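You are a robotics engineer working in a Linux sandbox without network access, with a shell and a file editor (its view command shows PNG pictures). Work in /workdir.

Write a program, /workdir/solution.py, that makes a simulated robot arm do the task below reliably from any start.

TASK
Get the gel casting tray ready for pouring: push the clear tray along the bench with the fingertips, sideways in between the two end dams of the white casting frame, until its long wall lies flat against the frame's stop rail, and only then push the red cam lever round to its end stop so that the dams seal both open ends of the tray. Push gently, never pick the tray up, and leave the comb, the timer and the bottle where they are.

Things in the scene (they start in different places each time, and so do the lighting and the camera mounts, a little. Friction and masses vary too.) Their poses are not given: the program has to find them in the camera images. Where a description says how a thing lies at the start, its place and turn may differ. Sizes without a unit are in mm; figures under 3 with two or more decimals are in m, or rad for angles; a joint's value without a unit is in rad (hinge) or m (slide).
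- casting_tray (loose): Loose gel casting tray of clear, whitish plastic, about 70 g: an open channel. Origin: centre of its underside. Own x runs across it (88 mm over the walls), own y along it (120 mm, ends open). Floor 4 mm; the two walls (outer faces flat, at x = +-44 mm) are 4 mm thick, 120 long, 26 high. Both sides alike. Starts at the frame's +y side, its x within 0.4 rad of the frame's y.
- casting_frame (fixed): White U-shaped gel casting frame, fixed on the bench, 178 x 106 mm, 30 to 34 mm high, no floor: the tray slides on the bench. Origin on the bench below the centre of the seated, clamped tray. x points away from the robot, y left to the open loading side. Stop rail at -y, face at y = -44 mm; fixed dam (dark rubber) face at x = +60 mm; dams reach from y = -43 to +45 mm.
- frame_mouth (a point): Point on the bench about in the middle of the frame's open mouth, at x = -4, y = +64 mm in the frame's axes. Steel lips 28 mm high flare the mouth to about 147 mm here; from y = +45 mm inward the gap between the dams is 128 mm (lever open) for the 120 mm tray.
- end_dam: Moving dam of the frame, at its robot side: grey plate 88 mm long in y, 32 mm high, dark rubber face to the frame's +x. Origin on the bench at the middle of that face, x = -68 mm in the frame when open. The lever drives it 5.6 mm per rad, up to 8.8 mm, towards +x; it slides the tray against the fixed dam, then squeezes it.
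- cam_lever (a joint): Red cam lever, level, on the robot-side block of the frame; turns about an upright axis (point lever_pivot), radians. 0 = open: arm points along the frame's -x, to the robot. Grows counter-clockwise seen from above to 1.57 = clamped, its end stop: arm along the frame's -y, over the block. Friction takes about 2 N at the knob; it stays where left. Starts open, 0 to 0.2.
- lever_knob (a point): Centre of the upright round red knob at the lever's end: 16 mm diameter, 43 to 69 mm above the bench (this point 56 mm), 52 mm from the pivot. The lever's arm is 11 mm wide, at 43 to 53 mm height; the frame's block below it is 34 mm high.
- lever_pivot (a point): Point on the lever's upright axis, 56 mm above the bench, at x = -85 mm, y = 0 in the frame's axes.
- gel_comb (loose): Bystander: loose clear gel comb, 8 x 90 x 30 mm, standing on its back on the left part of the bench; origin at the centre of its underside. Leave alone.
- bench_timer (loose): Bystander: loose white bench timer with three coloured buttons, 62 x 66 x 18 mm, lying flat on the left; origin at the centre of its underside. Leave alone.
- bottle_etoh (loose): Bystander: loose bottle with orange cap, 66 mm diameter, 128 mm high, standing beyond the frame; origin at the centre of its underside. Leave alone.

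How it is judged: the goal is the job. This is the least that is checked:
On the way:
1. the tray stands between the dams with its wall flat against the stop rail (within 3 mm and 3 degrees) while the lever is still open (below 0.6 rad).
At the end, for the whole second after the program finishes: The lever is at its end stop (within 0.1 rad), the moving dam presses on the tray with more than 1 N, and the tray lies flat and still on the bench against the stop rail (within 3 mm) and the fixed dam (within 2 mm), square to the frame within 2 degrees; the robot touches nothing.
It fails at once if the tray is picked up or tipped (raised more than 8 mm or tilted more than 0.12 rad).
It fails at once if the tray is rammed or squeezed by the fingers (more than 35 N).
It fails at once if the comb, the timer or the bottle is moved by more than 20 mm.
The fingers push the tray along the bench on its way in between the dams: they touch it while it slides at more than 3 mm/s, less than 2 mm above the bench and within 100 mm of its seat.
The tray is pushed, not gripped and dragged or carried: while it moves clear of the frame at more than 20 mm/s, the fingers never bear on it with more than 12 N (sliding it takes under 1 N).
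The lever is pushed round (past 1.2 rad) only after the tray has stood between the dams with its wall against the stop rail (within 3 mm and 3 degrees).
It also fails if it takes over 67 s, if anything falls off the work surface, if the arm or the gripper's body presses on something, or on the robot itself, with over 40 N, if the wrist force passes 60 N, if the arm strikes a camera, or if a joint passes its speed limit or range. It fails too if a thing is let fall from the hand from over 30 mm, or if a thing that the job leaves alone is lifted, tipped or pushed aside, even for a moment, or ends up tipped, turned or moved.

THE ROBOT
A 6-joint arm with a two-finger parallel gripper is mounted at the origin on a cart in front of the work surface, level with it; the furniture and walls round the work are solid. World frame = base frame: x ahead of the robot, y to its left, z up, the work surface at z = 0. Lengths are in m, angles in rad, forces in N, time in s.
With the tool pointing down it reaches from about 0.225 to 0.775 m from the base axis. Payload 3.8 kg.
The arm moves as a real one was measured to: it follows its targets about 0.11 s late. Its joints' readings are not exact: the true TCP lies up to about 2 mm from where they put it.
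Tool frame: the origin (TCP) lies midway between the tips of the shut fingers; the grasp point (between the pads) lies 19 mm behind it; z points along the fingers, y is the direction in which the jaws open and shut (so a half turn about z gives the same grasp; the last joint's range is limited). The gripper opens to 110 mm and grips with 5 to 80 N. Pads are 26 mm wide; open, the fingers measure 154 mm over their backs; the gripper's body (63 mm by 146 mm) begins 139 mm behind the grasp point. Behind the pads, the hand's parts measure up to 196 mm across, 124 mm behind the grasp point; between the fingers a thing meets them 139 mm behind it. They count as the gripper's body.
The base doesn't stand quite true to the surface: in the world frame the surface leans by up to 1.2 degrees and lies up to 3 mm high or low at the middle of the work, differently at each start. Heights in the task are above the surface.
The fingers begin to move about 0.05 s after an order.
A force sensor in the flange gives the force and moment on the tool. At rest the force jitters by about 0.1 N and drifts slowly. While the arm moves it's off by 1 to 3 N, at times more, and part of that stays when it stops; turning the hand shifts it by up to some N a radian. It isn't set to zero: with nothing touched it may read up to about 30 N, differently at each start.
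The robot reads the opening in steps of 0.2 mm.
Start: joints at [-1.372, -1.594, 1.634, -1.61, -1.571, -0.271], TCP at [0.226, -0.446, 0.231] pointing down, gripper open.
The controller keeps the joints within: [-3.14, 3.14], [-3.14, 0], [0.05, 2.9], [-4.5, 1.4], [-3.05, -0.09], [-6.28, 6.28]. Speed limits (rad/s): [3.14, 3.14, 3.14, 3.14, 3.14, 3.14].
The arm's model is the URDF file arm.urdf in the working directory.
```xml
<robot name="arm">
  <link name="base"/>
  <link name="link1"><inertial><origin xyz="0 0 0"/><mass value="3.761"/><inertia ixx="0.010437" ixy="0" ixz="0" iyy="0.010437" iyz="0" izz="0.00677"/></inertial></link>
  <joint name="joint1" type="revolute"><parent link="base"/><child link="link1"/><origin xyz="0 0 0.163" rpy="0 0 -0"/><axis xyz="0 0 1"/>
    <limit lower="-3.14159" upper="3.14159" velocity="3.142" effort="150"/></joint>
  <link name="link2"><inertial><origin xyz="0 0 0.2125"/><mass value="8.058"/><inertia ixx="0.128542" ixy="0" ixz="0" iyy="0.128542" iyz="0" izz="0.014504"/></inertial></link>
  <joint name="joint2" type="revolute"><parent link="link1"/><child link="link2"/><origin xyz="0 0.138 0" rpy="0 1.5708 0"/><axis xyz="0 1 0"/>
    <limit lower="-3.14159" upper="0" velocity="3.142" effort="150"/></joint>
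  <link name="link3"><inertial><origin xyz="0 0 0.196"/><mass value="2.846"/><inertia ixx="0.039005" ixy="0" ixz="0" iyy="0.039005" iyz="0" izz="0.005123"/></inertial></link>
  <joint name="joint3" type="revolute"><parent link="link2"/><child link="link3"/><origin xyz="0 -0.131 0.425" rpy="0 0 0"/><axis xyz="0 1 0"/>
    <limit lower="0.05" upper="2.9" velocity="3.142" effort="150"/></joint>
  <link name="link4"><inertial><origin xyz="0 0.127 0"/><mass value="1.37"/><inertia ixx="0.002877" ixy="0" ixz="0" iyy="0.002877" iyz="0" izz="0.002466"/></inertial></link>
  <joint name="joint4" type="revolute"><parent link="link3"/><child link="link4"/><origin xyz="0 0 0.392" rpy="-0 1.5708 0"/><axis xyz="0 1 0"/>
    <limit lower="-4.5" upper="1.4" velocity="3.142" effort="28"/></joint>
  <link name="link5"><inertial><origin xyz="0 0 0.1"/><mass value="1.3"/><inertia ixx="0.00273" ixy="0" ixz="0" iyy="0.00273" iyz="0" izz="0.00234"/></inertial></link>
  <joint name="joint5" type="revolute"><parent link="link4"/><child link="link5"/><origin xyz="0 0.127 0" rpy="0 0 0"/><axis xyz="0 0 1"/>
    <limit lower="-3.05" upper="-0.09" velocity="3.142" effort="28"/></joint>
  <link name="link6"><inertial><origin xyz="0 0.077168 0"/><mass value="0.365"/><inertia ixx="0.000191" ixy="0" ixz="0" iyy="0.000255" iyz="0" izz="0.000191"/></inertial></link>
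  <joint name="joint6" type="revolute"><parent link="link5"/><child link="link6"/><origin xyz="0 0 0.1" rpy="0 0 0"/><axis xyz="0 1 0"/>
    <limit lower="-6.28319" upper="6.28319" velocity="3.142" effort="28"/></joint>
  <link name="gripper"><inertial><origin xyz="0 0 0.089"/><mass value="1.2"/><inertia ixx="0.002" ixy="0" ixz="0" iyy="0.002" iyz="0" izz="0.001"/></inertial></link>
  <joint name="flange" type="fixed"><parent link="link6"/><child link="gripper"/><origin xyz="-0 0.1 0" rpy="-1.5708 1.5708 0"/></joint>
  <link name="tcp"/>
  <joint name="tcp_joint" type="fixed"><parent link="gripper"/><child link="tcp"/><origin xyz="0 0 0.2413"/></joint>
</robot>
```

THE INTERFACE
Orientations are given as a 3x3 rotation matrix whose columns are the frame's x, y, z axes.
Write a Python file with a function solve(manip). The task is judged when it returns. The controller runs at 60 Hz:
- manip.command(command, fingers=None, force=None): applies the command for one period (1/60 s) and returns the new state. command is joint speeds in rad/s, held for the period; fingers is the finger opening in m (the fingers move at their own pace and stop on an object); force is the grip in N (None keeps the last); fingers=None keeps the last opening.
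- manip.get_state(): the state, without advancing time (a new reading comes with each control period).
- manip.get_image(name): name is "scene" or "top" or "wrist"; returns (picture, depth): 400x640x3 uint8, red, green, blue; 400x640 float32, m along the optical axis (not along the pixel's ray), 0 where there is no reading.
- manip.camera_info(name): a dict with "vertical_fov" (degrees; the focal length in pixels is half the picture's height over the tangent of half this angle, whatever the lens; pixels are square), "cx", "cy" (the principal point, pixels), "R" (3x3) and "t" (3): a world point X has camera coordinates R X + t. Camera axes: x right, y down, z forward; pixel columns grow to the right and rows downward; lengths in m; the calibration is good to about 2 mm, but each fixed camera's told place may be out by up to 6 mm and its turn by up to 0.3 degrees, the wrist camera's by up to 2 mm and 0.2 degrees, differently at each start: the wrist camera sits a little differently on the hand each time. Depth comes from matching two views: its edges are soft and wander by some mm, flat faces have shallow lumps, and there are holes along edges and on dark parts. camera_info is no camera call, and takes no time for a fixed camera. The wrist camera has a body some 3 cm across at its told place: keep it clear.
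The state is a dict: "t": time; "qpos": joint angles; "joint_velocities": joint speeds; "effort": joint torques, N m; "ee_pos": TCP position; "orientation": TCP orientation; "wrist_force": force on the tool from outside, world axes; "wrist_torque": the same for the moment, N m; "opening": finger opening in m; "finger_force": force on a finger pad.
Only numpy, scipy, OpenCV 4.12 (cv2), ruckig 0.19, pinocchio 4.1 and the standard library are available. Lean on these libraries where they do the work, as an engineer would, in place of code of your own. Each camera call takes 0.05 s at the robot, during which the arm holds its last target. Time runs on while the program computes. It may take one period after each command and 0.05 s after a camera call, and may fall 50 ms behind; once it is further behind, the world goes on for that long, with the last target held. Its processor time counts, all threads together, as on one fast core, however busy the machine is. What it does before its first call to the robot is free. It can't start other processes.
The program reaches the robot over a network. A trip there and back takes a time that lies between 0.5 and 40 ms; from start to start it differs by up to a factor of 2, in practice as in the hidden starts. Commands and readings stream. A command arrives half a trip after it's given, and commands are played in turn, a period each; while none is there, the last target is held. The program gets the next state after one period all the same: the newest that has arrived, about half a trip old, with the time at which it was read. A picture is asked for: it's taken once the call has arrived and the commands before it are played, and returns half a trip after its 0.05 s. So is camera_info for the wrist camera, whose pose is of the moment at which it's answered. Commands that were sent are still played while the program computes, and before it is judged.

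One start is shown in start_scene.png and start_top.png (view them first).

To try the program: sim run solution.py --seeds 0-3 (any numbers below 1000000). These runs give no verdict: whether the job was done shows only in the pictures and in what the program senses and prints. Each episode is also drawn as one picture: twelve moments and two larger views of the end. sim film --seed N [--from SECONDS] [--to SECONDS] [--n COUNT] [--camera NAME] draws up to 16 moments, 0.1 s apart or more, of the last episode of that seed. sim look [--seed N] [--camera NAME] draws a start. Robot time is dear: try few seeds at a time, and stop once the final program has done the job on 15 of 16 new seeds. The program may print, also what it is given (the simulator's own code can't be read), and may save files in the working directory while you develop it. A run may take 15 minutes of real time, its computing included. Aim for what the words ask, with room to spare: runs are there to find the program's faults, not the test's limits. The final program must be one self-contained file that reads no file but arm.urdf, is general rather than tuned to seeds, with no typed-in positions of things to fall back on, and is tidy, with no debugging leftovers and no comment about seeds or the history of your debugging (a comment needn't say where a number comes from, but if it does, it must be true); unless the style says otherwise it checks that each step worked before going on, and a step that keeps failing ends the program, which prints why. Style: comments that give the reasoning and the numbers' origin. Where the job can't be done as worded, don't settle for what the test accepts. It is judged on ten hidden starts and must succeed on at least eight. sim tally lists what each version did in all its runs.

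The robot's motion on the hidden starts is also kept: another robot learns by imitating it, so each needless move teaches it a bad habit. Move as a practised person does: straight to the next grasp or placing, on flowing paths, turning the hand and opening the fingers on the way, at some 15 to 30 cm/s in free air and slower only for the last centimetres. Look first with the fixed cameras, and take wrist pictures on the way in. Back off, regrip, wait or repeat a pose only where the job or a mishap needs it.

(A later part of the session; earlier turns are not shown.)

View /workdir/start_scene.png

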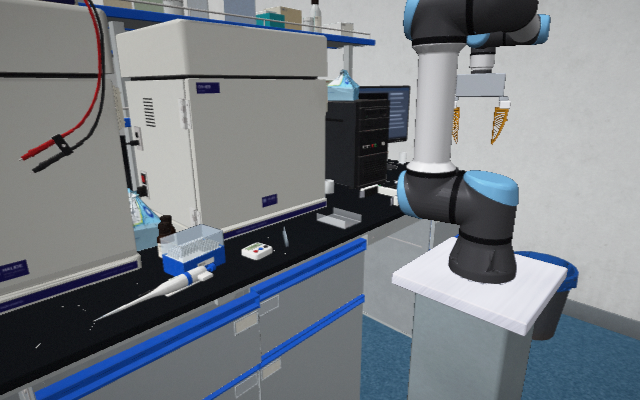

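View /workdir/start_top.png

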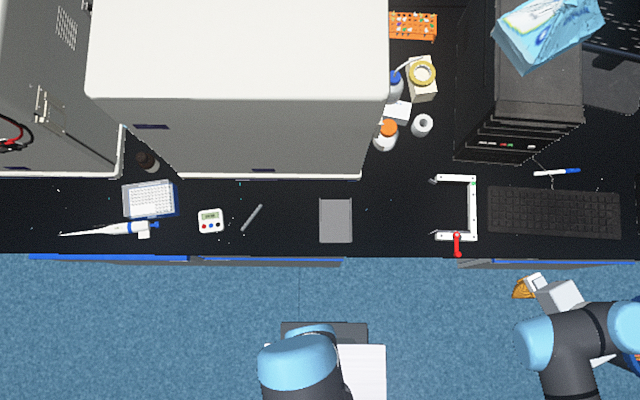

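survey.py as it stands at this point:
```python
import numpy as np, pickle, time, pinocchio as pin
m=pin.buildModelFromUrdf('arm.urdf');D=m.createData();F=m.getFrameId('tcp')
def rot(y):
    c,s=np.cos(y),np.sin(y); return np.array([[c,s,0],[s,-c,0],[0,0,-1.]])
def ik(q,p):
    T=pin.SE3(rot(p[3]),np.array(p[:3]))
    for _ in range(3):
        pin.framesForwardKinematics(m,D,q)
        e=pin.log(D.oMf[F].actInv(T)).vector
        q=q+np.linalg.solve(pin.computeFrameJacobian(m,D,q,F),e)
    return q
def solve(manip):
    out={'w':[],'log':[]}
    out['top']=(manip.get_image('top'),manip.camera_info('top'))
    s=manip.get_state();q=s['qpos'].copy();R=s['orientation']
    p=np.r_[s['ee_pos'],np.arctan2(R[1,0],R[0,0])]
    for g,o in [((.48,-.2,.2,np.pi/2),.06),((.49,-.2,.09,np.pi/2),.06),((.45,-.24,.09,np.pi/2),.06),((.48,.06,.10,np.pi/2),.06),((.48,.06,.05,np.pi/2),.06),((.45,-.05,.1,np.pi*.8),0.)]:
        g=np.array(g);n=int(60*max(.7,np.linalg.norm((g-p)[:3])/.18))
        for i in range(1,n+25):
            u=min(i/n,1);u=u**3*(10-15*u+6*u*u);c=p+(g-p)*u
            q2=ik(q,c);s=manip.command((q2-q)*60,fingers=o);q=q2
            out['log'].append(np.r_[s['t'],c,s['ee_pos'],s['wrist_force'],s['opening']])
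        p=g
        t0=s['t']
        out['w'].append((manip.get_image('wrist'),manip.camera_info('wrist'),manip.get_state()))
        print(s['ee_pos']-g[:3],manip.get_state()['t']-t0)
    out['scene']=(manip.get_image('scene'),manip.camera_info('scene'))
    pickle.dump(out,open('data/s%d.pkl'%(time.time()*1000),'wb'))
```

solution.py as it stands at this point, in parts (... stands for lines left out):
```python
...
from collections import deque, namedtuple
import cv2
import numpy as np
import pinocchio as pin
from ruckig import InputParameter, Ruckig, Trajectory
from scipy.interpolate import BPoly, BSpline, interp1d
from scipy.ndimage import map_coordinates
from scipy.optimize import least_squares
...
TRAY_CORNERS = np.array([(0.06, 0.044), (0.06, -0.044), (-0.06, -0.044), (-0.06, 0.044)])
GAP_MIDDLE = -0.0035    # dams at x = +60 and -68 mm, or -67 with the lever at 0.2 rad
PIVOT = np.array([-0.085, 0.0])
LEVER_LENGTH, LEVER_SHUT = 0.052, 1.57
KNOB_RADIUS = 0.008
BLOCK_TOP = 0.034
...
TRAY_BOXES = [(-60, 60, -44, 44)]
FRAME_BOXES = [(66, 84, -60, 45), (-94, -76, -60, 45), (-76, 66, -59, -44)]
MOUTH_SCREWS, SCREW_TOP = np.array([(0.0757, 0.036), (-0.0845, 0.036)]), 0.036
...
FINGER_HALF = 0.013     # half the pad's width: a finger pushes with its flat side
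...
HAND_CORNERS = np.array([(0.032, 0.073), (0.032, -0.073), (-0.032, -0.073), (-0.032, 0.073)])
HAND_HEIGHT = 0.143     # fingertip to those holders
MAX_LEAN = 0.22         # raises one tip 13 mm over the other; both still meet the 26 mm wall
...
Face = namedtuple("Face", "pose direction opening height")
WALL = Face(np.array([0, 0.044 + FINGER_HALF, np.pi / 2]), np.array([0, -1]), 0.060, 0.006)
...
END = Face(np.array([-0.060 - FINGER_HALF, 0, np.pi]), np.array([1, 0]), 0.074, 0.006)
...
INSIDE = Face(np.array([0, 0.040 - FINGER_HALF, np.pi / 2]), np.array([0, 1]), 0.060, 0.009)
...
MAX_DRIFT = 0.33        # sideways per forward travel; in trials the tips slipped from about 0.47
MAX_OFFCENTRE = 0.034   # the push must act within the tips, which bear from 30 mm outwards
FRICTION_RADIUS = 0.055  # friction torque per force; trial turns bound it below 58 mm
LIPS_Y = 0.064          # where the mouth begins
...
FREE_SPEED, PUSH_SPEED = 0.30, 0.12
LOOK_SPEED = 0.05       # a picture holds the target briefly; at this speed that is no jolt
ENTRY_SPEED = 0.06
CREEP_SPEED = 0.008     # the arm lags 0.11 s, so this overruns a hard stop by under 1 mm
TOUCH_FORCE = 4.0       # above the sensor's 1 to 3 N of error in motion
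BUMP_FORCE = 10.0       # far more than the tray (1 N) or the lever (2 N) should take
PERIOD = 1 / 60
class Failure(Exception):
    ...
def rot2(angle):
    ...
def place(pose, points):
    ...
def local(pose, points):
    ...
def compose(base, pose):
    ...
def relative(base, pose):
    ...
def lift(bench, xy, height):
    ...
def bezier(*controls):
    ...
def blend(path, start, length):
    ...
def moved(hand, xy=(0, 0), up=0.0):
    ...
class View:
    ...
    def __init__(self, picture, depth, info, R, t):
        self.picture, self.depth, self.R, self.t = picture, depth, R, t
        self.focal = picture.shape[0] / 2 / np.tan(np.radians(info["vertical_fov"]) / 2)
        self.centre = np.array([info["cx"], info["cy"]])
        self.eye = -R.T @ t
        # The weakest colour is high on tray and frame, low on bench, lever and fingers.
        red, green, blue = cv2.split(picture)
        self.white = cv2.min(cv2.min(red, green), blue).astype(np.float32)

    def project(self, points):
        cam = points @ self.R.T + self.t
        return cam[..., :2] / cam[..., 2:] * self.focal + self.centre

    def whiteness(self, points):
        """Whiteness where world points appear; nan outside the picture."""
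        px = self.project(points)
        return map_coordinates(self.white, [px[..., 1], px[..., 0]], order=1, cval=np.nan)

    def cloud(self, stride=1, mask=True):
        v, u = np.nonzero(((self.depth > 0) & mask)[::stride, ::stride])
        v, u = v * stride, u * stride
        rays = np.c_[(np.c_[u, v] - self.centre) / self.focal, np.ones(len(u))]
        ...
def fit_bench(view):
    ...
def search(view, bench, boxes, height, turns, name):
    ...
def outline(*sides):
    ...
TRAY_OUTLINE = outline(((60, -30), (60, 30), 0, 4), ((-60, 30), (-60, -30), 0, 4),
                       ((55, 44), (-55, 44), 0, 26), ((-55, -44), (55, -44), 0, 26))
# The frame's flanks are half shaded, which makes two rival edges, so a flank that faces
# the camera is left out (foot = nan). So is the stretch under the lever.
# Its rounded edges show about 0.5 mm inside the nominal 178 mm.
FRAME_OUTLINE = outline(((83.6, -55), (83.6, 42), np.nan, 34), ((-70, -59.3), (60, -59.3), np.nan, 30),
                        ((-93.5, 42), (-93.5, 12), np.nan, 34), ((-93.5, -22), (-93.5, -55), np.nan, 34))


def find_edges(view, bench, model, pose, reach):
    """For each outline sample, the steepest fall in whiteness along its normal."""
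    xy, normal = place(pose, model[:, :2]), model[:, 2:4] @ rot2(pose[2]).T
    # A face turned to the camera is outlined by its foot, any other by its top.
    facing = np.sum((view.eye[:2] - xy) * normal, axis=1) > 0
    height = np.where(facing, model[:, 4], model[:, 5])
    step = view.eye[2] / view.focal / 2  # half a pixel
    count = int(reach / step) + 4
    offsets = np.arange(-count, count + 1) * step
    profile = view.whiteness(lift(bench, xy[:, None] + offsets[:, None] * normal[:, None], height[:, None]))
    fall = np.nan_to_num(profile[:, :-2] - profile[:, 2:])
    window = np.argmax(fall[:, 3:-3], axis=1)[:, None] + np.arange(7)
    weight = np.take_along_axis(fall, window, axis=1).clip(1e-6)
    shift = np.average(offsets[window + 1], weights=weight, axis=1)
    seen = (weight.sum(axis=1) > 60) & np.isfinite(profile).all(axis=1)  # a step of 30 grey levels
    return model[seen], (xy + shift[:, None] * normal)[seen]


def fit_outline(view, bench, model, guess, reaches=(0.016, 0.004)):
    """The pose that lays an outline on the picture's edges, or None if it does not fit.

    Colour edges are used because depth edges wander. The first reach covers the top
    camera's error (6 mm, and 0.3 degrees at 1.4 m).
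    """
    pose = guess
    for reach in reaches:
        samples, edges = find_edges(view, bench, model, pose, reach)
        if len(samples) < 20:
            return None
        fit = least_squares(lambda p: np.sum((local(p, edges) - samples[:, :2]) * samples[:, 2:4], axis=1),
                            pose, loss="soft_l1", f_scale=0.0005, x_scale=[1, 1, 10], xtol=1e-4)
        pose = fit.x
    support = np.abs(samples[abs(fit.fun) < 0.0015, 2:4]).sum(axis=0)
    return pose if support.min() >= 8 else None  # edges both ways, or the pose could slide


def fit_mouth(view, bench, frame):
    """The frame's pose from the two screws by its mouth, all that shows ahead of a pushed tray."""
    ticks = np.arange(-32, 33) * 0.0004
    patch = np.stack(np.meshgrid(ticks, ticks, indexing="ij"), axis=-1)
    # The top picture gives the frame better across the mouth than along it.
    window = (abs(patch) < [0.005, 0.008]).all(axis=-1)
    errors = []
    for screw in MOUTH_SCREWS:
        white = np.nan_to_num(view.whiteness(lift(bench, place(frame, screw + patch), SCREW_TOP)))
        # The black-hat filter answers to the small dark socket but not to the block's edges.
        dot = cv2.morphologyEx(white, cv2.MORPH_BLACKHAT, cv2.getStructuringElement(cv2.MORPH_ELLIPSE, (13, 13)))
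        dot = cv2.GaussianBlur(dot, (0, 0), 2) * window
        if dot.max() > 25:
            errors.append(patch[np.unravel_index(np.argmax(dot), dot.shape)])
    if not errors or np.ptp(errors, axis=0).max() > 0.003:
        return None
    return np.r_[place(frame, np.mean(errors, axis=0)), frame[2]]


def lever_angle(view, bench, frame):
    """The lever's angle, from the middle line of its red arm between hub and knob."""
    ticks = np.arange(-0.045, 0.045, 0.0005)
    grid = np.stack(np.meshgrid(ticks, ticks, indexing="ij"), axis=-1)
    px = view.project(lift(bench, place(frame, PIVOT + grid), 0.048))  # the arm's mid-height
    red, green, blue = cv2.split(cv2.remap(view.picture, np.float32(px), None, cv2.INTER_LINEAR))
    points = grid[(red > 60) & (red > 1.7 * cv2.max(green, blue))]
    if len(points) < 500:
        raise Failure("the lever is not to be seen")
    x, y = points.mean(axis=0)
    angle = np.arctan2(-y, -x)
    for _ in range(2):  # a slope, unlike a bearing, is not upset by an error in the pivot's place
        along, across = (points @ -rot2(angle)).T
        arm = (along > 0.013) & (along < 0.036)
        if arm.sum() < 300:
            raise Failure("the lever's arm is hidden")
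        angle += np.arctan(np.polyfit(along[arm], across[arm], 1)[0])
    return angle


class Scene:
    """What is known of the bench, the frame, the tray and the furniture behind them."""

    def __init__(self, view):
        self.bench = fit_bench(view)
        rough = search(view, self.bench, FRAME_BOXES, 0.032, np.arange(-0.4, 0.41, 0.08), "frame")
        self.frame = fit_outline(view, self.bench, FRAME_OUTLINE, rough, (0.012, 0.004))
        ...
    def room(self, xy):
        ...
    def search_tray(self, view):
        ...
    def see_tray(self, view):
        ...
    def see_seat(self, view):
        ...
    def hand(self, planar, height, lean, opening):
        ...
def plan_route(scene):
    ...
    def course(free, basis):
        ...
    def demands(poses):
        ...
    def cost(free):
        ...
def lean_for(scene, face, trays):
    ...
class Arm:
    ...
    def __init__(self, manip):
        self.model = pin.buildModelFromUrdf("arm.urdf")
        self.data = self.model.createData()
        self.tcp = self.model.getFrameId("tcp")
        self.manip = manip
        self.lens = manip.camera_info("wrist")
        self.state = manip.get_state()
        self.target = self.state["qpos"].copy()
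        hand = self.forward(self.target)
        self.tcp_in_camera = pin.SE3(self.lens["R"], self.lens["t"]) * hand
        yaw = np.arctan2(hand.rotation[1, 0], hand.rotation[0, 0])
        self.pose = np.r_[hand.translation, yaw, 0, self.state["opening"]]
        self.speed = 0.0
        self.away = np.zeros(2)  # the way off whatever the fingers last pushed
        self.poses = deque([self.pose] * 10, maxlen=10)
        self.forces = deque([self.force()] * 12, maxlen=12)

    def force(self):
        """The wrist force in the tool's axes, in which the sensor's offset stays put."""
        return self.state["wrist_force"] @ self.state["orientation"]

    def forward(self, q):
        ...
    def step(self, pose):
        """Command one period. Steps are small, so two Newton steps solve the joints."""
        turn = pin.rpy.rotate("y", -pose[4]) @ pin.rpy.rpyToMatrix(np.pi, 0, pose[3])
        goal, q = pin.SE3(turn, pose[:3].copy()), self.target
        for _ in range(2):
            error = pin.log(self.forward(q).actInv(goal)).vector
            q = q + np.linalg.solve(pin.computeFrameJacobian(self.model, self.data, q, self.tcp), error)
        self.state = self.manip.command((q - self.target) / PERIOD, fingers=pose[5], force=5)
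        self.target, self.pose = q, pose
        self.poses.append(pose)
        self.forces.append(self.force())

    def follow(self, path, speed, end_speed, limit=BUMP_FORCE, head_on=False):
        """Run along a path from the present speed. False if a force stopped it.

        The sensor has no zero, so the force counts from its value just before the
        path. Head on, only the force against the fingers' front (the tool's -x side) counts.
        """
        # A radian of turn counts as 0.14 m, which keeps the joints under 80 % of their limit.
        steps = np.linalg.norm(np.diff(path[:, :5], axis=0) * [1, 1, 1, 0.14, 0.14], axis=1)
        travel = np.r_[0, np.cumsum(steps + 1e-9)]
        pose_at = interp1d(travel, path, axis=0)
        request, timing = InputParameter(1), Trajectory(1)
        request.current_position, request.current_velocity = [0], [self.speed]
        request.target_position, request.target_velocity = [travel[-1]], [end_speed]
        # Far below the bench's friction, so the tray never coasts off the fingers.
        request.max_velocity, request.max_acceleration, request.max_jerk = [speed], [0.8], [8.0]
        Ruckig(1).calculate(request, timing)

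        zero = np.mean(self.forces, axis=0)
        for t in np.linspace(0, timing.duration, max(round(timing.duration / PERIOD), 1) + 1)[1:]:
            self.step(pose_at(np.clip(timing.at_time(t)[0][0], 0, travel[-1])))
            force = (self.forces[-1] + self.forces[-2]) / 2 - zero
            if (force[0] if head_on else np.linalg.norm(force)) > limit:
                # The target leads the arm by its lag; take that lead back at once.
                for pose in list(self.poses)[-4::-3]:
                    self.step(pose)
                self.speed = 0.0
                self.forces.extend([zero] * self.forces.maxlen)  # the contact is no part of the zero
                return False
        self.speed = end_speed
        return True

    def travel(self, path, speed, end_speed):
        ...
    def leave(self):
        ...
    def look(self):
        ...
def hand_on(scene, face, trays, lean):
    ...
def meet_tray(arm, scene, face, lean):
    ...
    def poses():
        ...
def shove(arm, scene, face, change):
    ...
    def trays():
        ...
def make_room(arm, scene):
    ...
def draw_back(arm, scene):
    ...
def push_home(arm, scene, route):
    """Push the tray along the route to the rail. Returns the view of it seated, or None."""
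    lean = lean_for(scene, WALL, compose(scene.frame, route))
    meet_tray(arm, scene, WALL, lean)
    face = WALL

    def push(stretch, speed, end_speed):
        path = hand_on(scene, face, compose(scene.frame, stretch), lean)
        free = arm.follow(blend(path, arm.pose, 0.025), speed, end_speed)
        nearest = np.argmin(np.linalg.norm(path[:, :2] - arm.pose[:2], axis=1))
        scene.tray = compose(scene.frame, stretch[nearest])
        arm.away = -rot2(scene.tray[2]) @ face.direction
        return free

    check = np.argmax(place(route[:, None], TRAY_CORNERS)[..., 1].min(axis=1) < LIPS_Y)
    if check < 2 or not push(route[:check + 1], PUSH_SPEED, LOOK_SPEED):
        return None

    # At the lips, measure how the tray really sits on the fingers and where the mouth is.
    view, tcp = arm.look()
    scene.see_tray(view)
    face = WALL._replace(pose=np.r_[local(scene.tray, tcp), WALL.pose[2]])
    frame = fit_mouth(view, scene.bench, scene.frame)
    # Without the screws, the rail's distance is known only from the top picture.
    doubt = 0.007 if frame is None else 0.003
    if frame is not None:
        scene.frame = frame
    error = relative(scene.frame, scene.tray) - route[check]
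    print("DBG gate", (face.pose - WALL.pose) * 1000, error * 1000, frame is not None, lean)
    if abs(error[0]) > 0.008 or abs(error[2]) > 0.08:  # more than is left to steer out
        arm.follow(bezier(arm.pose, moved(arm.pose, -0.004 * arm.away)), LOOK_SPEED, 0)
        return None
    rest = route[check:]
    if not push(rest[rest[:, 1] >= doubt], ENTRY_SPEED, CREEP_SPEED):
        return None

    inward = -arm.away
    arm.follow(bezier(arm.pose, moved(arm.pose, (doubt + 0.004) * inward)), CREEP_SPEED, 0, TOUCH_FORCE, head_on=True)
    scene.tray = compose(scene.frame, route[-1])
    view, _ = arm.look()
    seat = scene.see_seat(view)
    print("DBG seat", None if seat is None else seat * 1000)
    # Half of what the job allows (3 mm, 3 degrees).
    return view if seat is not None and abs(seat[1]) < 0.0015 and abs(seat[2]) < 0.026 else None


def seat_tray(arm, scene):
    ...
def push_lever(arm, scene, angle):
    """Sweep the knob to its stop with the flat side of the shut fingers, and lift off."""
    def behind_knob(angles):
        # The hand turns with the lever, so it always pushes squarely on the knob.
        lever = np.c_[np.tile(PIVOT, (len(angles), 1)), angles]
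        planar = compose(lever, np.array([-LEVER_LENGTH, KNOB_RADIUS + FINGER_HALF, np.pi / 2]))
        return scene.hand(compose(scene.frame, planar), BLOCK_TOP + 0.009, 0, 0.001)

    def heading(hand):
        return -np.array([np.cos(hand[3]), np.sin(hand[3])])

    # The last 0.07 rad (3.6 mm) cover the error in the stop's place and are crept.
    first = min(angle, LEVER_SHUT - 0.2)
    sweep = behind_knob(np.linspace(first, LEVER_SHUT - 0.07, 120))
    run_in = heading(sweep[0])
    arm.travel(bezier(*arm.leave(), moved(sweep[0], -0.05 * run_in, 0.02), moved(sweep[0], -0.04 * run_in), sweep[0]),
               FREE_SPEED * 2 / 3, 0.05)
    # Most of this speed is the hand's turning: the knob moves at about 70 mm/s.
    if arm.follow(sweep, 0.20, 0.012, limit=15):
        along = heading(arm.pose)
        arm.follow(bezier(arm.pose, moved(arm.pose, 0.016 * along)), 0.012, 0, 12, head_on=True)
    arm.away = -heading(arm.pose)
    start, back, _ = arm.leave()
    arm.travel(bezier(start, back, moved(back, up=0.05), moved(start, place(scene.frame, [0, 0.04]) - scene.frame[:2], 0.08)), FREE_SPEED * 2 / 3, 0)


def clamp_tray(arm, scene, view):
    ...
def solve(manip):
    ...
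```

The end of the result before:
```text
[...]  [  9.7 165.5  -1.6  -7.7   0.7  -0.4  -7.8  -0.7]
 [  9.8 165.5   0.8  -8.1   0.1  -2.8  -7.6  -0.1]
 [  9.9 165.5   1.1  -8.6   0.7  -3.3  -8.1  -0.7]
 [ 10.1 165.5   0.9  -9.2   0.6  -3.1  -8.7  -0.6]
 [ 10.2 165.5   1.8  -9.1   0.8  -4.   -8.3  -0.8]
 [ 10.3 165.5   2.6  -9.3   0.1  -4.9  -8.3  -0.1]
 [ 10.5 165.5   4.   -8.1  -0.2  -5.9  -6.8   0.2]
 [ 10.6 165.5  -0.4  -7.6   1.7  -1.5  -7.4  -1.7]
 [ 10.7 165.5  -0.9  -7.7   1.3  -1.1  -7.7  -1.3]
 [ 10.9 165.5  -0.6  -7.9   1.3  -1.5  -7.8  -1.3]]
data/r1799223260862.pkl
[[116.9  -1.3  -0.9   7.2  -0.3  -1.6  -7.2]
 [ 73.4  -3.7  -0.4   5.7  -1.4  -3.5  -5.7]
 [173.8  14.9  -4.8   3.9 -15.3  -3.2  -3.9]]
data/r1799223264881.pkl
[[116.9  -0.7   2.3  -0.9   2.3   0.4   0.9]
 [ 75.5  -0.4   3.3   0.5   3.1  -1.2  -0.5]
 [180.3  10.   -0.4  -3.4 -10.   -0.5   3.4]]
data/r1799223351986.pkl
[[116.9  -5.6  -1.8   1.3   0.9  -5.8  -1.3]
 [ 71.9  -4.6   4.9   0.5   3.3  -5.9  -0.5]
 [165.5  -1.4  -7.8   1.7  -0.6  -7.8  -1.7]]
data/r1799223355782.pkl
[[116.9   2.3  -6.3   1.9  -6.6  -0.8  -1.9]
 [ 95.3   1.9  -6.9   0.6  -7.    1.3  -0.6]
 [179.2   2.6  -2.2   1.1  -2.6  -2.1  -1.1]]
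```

```bash
cd /workdir; cat > t8.py <<'E'
import pickle,sys,glob
from solution import *
np.set_printoptions(precision=2,suppress=True,linewidth=170)
model = TRAY_OUTLINE[TRAY_OUTLINE[:, 3] > -0.5]
for fn in sorted(glob.glob('data/r*.pkl')):
    LOG,P=pickle.load(open(fn,'rb'));V=[View(*p[1:]) for p in P];L=np.array(LOG)
    b=fit_bench(V[0]);print(fn)
    F=None
    for p,v in list(zip(P,V))[2:]:
        h=L[np.searchsorted(L[:,0],p[0])-1,1:7]
        if F is None:
            G=compose(np.r_[h[:2],h[3]-np.pi/2],np.array([.0035,-.057,0]));F=fit_outline(v,b,FRAME_OUTLINE,G)
        f=fit_outline(v,b,FRAME_OUTLINE,F,(.006,.003));t=fit_outline(v,b,model,F,(.008,.003))
        try:a=lever_angle(v,b,F if f is None else f)
        except Failure:a=np.nan
        print('  %.1f'%p[0],None if f is None else relative(F,f)*1000,None if t is None else relative(F if f is None else f,t)*1000,'%.3f'%a)
E
python t8.py
```

```text
data/r1799223109841.pkl
  7.8 [-0.   -0.   -0.01] [-3.3   0.53 -3.1 ] 0.109
  8.7 [-0.43 -0.15  1.01] [-3.13  0.74 -3.74] 0.109
  11.7 None None nan
  12.7 None None nan
  15.2 [-0.17 -0.03  0.33] [-2.67  0.23  1.43] 0.112
  19.6 None [ 2.15 -0.85  0.9 ] 1.464
data/r1799223125538.pkl
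Traceback (most recent call last):
  File "/workdir/t8.py", line 13, in <module>
    f=fit_outline(v,b,FRAME_OUTLINE,F,(.006,.003));t=fit_outline(v,b,model,F,(.008,.003))
  File "/workdir/solution.py", line 236, in fit_outline
    samples, edges = find_edges(view, bench, model, pose, reach)
                     ~~~~~~~~~~^^^^^^^^^^^^^^^^^^^^^^^^^^^^^^^^^
  File "/workdir/solution.py", line 212, in find_edges
    xy, normal = place(pose, model[:, :2]), model[:, 2:4] @ rot2(pose[2]).T
                 ~~~~~^^^^^^^^^^^^^^^^^^^^
  File "/workdir/solution.py", line 80, in place
    c, s = np.cos(pose[..., 2]), np.sin(pose[..., 2])
                  ~~~~^^^^^^^^
TypeError: 'NoneType' object is not subscriptable
```

```bash
cd /workdir; sed -i 's/        f=fit_outline(v,b,FRAME_OUTLINE,F,(.006/        if F is None: continue\n&/' t8.py; python t8.py
```

```text
data/r1799223109841.pkl
  7.8 [-0.   -0.   -0.01] [-3.3   0.53 -3.1 ] 0.109
  8.7 [-0.43 -0.15  1.01] [-3.13  0.74 -3.74] 0.109
  11.7 None None nan
  12.7 None None nan
  15.2 [-0.17 -0.03  0.33] [-2.67  0.23  1.43] 0.112
  19.6 None [ 2.15 -0.85  0.9 ] 1.464
data/r1799223125538.pkl
  8.6 [ 0.   -0.   -0.01] [-3.4   0.47 -1.11] 0.108
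  9.5 [-0.19  0.04 -0.3 ] [-3.46  0.86 -1.91] 0.115
  12.5 None None nan
  13.5 None None nan
  16.0 [-0.02 -0.06 -0.3 ] [-2.99  0.29  1.99] 0.115
  16.9 [-0.3  -0.02  0.12] [-2.95  0.55 -0.9 ] 0.111
  19.9 None None nan
  20.9 None None nan
  23.3 [-0.   -0.05  0.11] [-3.04  0.33  0.78] 0.110
  27.3 None [0.07 0.94 0.61] 1.466
data/r1799223260862.pkl
  8.0 [0.   0.   0.02] [-3.77  0.17 -0.24] 0.045
data/r1799223264881.pkl
  7.9 [ 0.   -0.   -0.01] [-3.44  0.32  0.72] 0.152
  12.3 [ 0.81 -0.4   2.76] [ 2.72  0.84 -1.97] 1.478
data/r1799223351986.pkl
  6.6 [-0.   -0.   -0.01] [-4.11  0.74 -6.11] 0.001
  10.9 None [4.58 1.5  1.41] 1.495
  13.4 None [3.57 1.55 2.55] 1.461
  13.8 None [-4.8   1.53  0.07] 1.460
  14.3 None [-5.    1.53  0.6 ] 1.460
  15.1 None [-5.55  1.53  2.54] 1.458
  16.9 None [4.76 1.5  2.04] 1.519
  17.5 None [-4.77  1.52  0.19] 1.459
  17.9 None [-5.    1.53  0.54] 1.459
  18.5 None [-4.69  1.53  0.33] 1.460
  19.2 None [-4.73  1.53  0.25] 1.459
data/r1799223355782.pkl
  6.9 [-0.   -0.   -0.01] [-3.47  0.91 -7.18] 0.126
  10.7 None [2.88 2.   1.67] 1.569
  12.4 None [2.34 1.9  1.68] 1.484
  12.8 None [2.34 1.9  1.88] 1.483
  13.3 None [2.34 1.9  1.77] 1.484
  14.1 None [2.35 1.89 1.89] 1.483
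  15.3 None [2.81 1.93 1.31] 1.580
  15.9 None [2.35 1.89 1.61] 1.487
  16.3 None [2.34 1.9  1.87] 1.483
  16.8 None [2.34 1.89 1.72] 1.483
  17.6 None [2.34 1.89 1.71] 1.483
```

```bash
cd /workdir; python - <<'E'
s=open('solution.py').read()
def rep(a,b):
    global s
    assert a in s,a
    s=s.replace(a,b)
rep('''deque([self.force()] * 12, maxlen=12)

    def force(self):
        """The wrist force in the tool's axes, in which the sensor's offset stays put."""
        return self.state["wrist_force"] @ self.state["orientation"]
''','''deque([self.state["wrist_force"]] * 12, maxlen=12)
''')
rep('self.forces.append(self.force())','self.forces.append(self.state["wrist_force"])')
rep("(force[0] if head_on else",'(force @ self.state["orientation"][:, 0] if head_on else')
open('solution.py','w').write(s)
w=open('wrap.txt').read().replace("self.force()","s['wrist_force']");open('wrap.txt','w').write(w)
e=open('exp2.txt').read()
e=e[:e.index("    arm.follow(sweep")]+'''    arm.follow(sweep, 0.20, 0.012, limit=22)
    along = heading(arm.pose); p0=arm.pose.copy()
    def show():
        for _ in range(14): arm.step(arm.pose)
        v,_=arm.look(); L=np.array(LOG[-4:]).mean(0)
        print('   x %.2f F %.1f angle %.3f'%((L[7:9]-p0[:2])@along*1000,-L[10:12]@along,lever_angle(v,scene.bench,scene.frame)))
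    _follow(arm,bezier(arm.pose, moved(p0, 0.016 * along)), 0.012, 0, 10, head_on=True)
    show()
    for k in range(8):
        _follow(arm,bezier(arm.pose, moved(arm.pose, -0.001 * along)), .02, 0, 100);show()
    arm.away=-along;start, back, _ = arm.leave()
    arm.travel(bezier(start, back, moved(back, up=0.05), moved(start, np.array([0.02, 0.05]), 0.10)),.2,0)
    for _ in range(14): arm.step(arm.pose)
    v,_=arm.look();scene.tray=scene.frame.copy();print('final',scene.see_seat(v)*1000,'%.3f'%lever_angle(v,scene.bench,scene.frame))
    raise Failure('exp')
'''
open('exp2.txt','w').write(e)
E
cat solution.py wrap.txt exp2.txt > dev.py; sim run dev.py --seeds 5 | grep -v seg
for sk in 0.008 0.02; do (cat solution.py | sed "s/face = WALL._replace(pose=np.r_\[local(scene.tray, tcp), WALL.pose\[2\]\])/face = WALL._replace(pose=np.r_[local(scene.tray, tcp), WALL.pose[2]+$sk])/"; cat wrap.txt exp2.txt) > dev.py;  sim run dev.py --seeds 5 | grep -v seg; done
```

```text
seed 5: ran (16.66 s)
  peaks (forces smoothed over 0.04 s; joint_speed as a share of its limit): {'wrist_N': 17.66, 'joint_speed': 0.45}
  printed:
    DBG plan 0.3168835795790624 0.7630530951126623 0.00020806729936113932
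    DBG gate [-0.47  1.94  0.  ] [ -0.86   5.9  -25.24] True 0.009645470827659807
    DBG seat [-4.08  0.7  -6.04]
    DBG lever 0.0019503315942778895
       x 7.82 F 10.3 angle 1.562
       x 7.39 F 5.0 angle 1.567
       x 6.73 F 1.9 angle 1.555
       x 5.80 F 1.6 angle 1.517
       x 4.88 F 0.9 angle 1.507
       x 3.95 F 0.5 angle 1.509
       x 3.05 F -0.3 angle 1.483
       x 2.05 F 0.1 angle 1.486
       x 1.05 F -0.3 angle 1.490
    final [ 1.15  1.76 -2.23] 1.481
    stopped: exp
    data/r1799223531461.pkl
seed 5 drawn, picture: /workdir/pics/film_38_5.png
1 run
seed 5: ran (16.69 s)
  peaks (forces smoothed over 0.04 s; joint_speed as a share of its limit): {'wrist_N': 17.04, 'joint_speed': 0.45}
  printed:
    DBG plan 0.3168835795790624 0.7630530951126623 0.00020806729936113932
    DBG gate [-0.47  1.94  8.  ] [ -0.86   5.9  -25.24] True 0.009645470827659807
    DBG seat [-3.63  0.35 -1.23]
    DBG lever 0.012844511947876981
       x 7.69 F 9.7 angle 1.568
       x 7.26 F 4.4 angle 1.554
       x 6.54 F 1.9 angle 1.540
       x 5.61 F 1.7 angle 1.520
       x 4.69 F 0.8 angle 1.511
       x 3.77 F 0.7 angle 1.497
       x 2.85 F 0.0 angle 1.491
       x 1.85 F 0.3 angle 1.486
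       x 0.85 F -0.0 angle 1.484
    final [ 1.14  0.99 -2.11] 1.480
    stopped: exp
    data/r1799223579249.pkl
seed 5 drawn, picture: /workdir/pics/film_39_5.png
1 run
seed 5: ran (16.73 s, 0.06 s of it while the program computed)
  peaks (forces smoothed over 0.04 s; joint_speed as a share of its limit): {'wrist_N': 17.65, 'joint_speed': 0.45}
  printed:
    DBG plan 0.3168835795790624 0.7630530951126623 0.00020806729936113932
    DBG gate [-0.47  1.94 20.  ] [ -0.86   5.9  -25.24] True 0.009645470827659807
    DBG seat [-2.9   0.71  6.74]
    DBG lever 0.0023607477676853804
       x 7.82 F 10.3 angle 1.562
       x 7.39 F 4.9 angle 1.567
       x 6.74 F 1.9 angle 1.555
       x 5.80 F 1.7 angle 1.516
       x 4.88 F 0.8 angle 1.507
       x 3.96 F 0.6 angle 1.511
       x 3.05 F -0.2 angle 1.483
       x 2.05 F 0.2 angle 1.487
       x 1.05 F -0.2 angle 1.489
    final [ 1.15  0.98 -2.14] 1.483
    stopped: exp
    data/r1799223615709.pkl
seed 5 drawn, picture: /workdir/pics/film_40_5.png
1 run
```

```bash
cd /workdir; python - <<'E'
s=open('solution.py').read()
def rep(a,b):
    global s
    assert a in s,a
    s=s.replace(a,b)
rep('''blue).astype(np.float32)
''','''blue).astype(np.float32)
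        self.red = cv2.subtract(red, cv2.max(green, blue)).astype(np.float32)
''')
rep('''    def whiteness(self, points):
        """Whiteness where world points appear; nan outside the picture."""
        px = self.project(points)
        return map_coordinates(self.white,''','''    def sample(self, shade, points):
        """A shade (white or red) where world points appear; nan outside the picture."""
        px = self.project(points)
        return map_coordinates(shade,''')
rep("def find_edges(view, bench, model, pose, reach):","def find_edges(view, shade, bench, model, pose, reach):")
rep("steepest fall in whiteness","steepest fall in shade")
rep("    profile = view.whiteness(lift(bench, xy[:, None] + offsets[:, None] * normal[:, None], height[:, None]))","    lines = xy[:, None] + offsets[:, None] * normal[:, None]\n    profile = view.sample(shade, lift(bench, lines, height[:, None]))")
rep("reaches=(0.016, 0.004)):","reaches=(0.016, 0.004), red=False):")
rep("find_edges(view, bench, model, pose, reach)","find_edges(view, view.red if red else view.white, bench, model, pose, reach)")
rep("view.whiteness(lift(bench, place(frame, screw","view.sample(view.white, lift(bench, place(frame, screw")
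rep('''

def find_edges''','''

def rim(centre, radius, degrees, foot, top):
    """Outline samples round an upright cylinder on the x axis, in mm."""
    normal = np.c_[np.cos(np.radians(degrees)), np.sin(np.radians(degrees))]
    return np.c_[((centre, 0) + radius * normal) / 1000, normal, np.tile([foot, top], (len(normal), 1)) / 1000]


# The knob and the hub (8.5 mm in radius, measured), without the sides where the arm joins them.
LEVER_OUTLINE = np.r_[rim(-52, 8, np.arange(60, 301, 8), 43, 69), rim(0, 8.5, np.arange(-120, 121, 8), 43, 56)]


def find_edges''')
a=s.index("def lever_angle");b=s.index("class Scene")
s=s[:a]+'''def lever_angle(view, bench, frame):
    """The lever's angle: roughly by the bearing of its red arm, then from hub and knob."""
    angles = np.arange(-0.2, 1.8, 0.02)
    arms = -np.stack([np.cos(angles), np.sin(angles)], axis=-1)[:, None] * np.linspace(0.015, 0.04, 12)[:, None]
    redness = np.nan_to_num(view.sample(view.red, lift(bench, place(frame, PIVOT + arms), 0.05))).mean(axis=1)
    rough = angles[redness >= 0.6 * redness.max()].mean()
    lever = fit_outline(view, bench, LEVER_OUTLINE, compose(frame, np.r_[PIVOT, rough]), (0.006, 0.003, 0.002), red=True)
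    if lever is None:
        raise Failure("the lever is not to be seen")
    return lever[2] - frame[2]


'''+s[b:]
open('solution.py','w').write(s)
E
python t8.py | cut -c1-110 | grep -v "nan"; cat > t9.py <<'E'
import pickle,glob
from solution import *
np.set_printoptions(precision=1,suppress=True,linewidth=170)
LOG,P=pickle.load(open('data/r1799223579249.pkl','rb'));V=[View(*p[1:]) for p in P];b=fit_bench(V[0]);L=np.array(LOG)
h=L[np.searchsorted(L[:,0],P[2][0])-1,1:7];F=fit_outline(V[2],b,FRAME_OUTLINE,compose(np.r_[h[:2],h[3]-np.pi/2],np.array([.0035,-.057,0])))
ims=[]
for v in (V[2],V[3],V[-2],V[-1]):
    a=lever_angle(v,b,F);l=fit_outline(v,b,LEVER_OUTLINE,compose(F,np.r_[PIVOT,a]),(.005,.002),red=True)
    sm,e=find_edges(v,v.red,b,LEVER_OUTLINE,l,.002);print(np.sum((local(l,e)-sm[:,:2])*sm[:,2:4],1)*1000)
    c=v.project(lift(b,place(l,[-.026,0]),.055)).astype(int);ims.append(cv2.resize(v.picture[c[1]-50:c[1]+50,c[0]-70:c[0]+70,::-1],None,fx=6,fy=6,interpolation=cv2.INTER_NEAREST))
cv2.imwrite('a.png',np.vstack([np.hstack(ims[:2]),np.hstack(ims[2:])]))
E
python t9.py
```

View /workdir/a.png

```text
data/r1799223109841.pkl
  7.8 [-0.   -0.   -0.01] [-3.3   0.53 -3.1 ] 0.110
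  8.7 [-0.43 -0.15  1.01] [-3.13  0.74 -3.74] 0.110
  15.2 [-0.17 -0.03  0.33] [-2.67  0.23  1.43] 0.111
  19.6 None [ 2.15 -0.85  0.9 ] 1.490
data/r1799223125538.pkl
  8.6 [ 0.   -0.   -0.01] [-3.4   0.47 -1.11] 0.108
  9.5 [-0.19  0.04 -0.3 ] [-3.46  0.86 -1.91] 0.108
  16.0 [-0.02 -0.06 -0.3 ] [-2.99  0.29  1.99] 0.108
  16.9 [-0.3  -0.02  0.12] [-2.95  0.55 -0.9 ] 0.106
  23.3 [-0.   -0.05  0.11] [-3.04  0.33  0.78] 0.107
  27.3 None [0.07 0.94 0.61] 1.490
data/r1799223260862.pkl
  8.0 [0.   0.   0.02] [-3.77  0.17 -0.24] 0.055
data/r1799223264881.pkl
  7.9 [ 0.   -0.   -0.01] [-3.44  0.32  0.72] 0.146
  12.3 [ 0.81 -0.4   2.76] [ 2.72  0.84 -1.97] 1.490
data/r1799223351986.pkl
  6.6 [-0.   -0.   -0.01] [-4.11  0.74 -6.11] 0.012
  10.9 None [4.58 1.5  1.41] 1.505
  13.4 None [3.57 1.55 2.55] 1.491
  13.8 None [-4.8   1.53  0.07] 1.491
  14.3 None [-5.    1.53  0.6 ] 1.491
  15.1 None [-5.55  1.53  2.54] 1.491
  16.9 None [4.76 1.5  2.04] 1.539
  17.5 None [-4.77  1.52  0.19] 1.490
  17.9 None [-5.    1.53  0.54] 1.491
  18.5 None [-4.69  1.53  0.33] 1.491
  19.2 None [-4.73  1.53  0.25] 1.491
data/r1799223355782.pkl
  6.9 [-0.   -0.   -0.01] [-3.47  0.91 -7.18] 0.129
  10.7 None [2.88 2.   1.67] 1.571
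  12.4 None [2.34 1.9  1.68] 1.493
  12.8 None [2.34 1.9  1.88] 1.493
  13.3 None [2.34 1.9  1.77] 1.493
  14.1 None [2.35 1.89 1.89] 1.493
  15.3 None [2.81 1.93 1.31] 1.569
  15.9 None [2.35 1.89 1.61] 1.493
  16.3 None [2.34 1.9  1.87] 1.493
  16.8 None [2.34 1.89 1.72] 1.493
  17.6 None [2.34 1.89 1.71] 1.493
data/r1799223531461.pkl
  6.5 [-0.   -0.    0.01] [-4.08  0.69 -5.98] 0.013
  10.4 None [5.2  1.79 1.04] 1.566
  10.9 None [5.1  1.72 0.67] 1.564
  11.3 None [5.   1.66 0.65] 1.556
  11.8 None [4.92 1.65 0.18] 1.537
  12.3 None [4.86 1.63 0.83] 1.521
  12.7 None [4.72 1.63 1.55] 1.505
  13.2 None [-4.29  1.61  0.34] 1.489
  13.6 None [4.7  1.63 1.35] 1.490
  14.1 None [4.71 1.63 1.22] 1.490
  15.4 [ 3.94 -0.19  2.78] [ 1.15  1.76 -2.23] 1.500
data/r1799223579249.pkl
  6.6 [ 0.   -0.   -0.02] [-3.63  0.35 -1.28] 0.011
  10.4 None [ 5.2   1.02 -0.63] 1.565
  10.9 None [ 5.06  0.93 -0.65] 1.563
  11.4 None [ 4.95  0.89 -1.08] 1.551
  11.8 None [ 4.89  0.88 -0.71] 1.534
  12.3 None [ 4.83  0.86 -1.06] 1.518
  12.8 None [ 4.75  0.86 -0.36] 1.501
  13.2 None [ 4.69  0.85 -0.34] 1.488
  13.7 None [ 4.69  0.86 -0.37] 1.488
  14.1 None [ 4.7   0.87 -0.  ] 1.489
  15.4 [ 3.95 -0.17  1.61] [ 1.14  0.99 -2.11] 1.501
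data/r1799223615709.pkl
  6.6 [-0.    0.    0.01] [-2.9   0.71  6.74] 0.012
  10.4 None [5.21 1.05 1.22] 1.567
  10.9 None [5.07 0.99 0.86] 1.565
  11.3 None [4.98 0.93 0.46] 1.556
  11.8 None [4.92 0.92 0.67] 1.538
  12.3 None [4.86 0.9  0.41] 1.521
  12.7 None [4.71 0.9  1.45] 1.504
  13.2 None [4.68 0.89 1.55] 1.490
  13.7 None [4.69 0.9  1.21] 1.491
  14.1 None [4.7  0.9  1.51] 1.490
  15.4 [ 3.94 -0.13  2.81] [ 1.15  0.98 -2.14] 1.501
[-0.9 -1.2 -1.3 -0.9 -1.  -1.1 -1.4 -1.  -1.1 -1.2 -1.2 -1.1 -1.1 -1.1 -1.3 -1.  -1.1 -1.1 -1.  -0.9 -1.  -1.  -1.  -0.9 -0.8 -0.7 -1.4 -1.9 -2.2 -2.4 -2.4 -0.4 -0.4
 -0.5 -0.4 -1.5 -0.9 -0.8 -0.6 -0.9 -1.  -0.9 -0.7 -0.8 -0.9 -1.1 -1.  -0.9 -1.  -1.  -0.6 -0.6 -0.7 -0.8 -1.7 -0.6 -0.6 -0.5 -0.8 -0.7 -0.5 -0.5]
[-2.6 -2.6 -2.4 -2.6 -2.5 -2.5 -2.5 -2.5 -2.2 -2.1 -1.8 -1.7 -1.6 -1.2 -1.7 -1.4 -1.  -0.9 -1.  -0.8 -0.6 -0.5 -0.4 -0.1  0.1  0.   0.4  0.5  0.4  0.5  0.6 -0.9 -0.7
 -0.8 -0.9 -0.4 -0.4 -0.5 -0.6 -0.4 -0.6 -0.6 -0.6 -0.7 -0.9 -0.9 -0.9 -1.  -1.2 -1.2 -1.  -0.7 -0.6 -0.5 -0.6 -0.5 -0.6 -0.6 -0.5 -0.4 -0.5 -0.2]
[-1.2 -1.4 -1.5 -1.4 -1.2 -1.1 -1.2 -1.  -0.8 -0.8 -0.8 -0.7 -0.5 -0.5 -0.1 -1.1 -1.1 -1.2 -1.3 -1.2 -1.3 -1.3 -1.3 -1.2 -1.1 -1.1 -1.2 -0.8 -0.9 -0.7 -0.6 -0.8 -0.6
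 -0.8 -0.6 -0.4 -0.5 -0.6 -1.3 -0.6 -0.7 -0.7 -0.7 -0.9 -1.  -1.1 -1.  -1.2 -1.3 -1.1 -1.1 -1.2 -0.9 -0.6 -0.5 -0.7 -0.5 -0.5 -0.4 -0.5 -0.4 -0.2]
[-0.9 -0.9 -0.9 -0.9 -0.8 -1.  -1.3 -1.2 -1.1 -1.2 -1.3 -0.6 -0.3 -0.4 -0.4 -0.2 -0.2 -0.4 -0.2  0.  -1.5 -1.5 -1.8 -1.7 -1.6 -1.5 -1.6 -1.6 -1.6 -1.6 -1.5 -1.1 -1.1
 -1.1 -1.1 -1.1 -0.9 -0.7 -0.5 -0.4 -0.3 -0.2 -0.3 -0.2 -0.3 -0.5 -0.5 -0.7 -0.7 -0.7 -1.1 -1.1 -0.5 -0.3 -0.5 -0.6 -0.5 -0.4 -0.6 -0.6 -0.6 -0.5]
```

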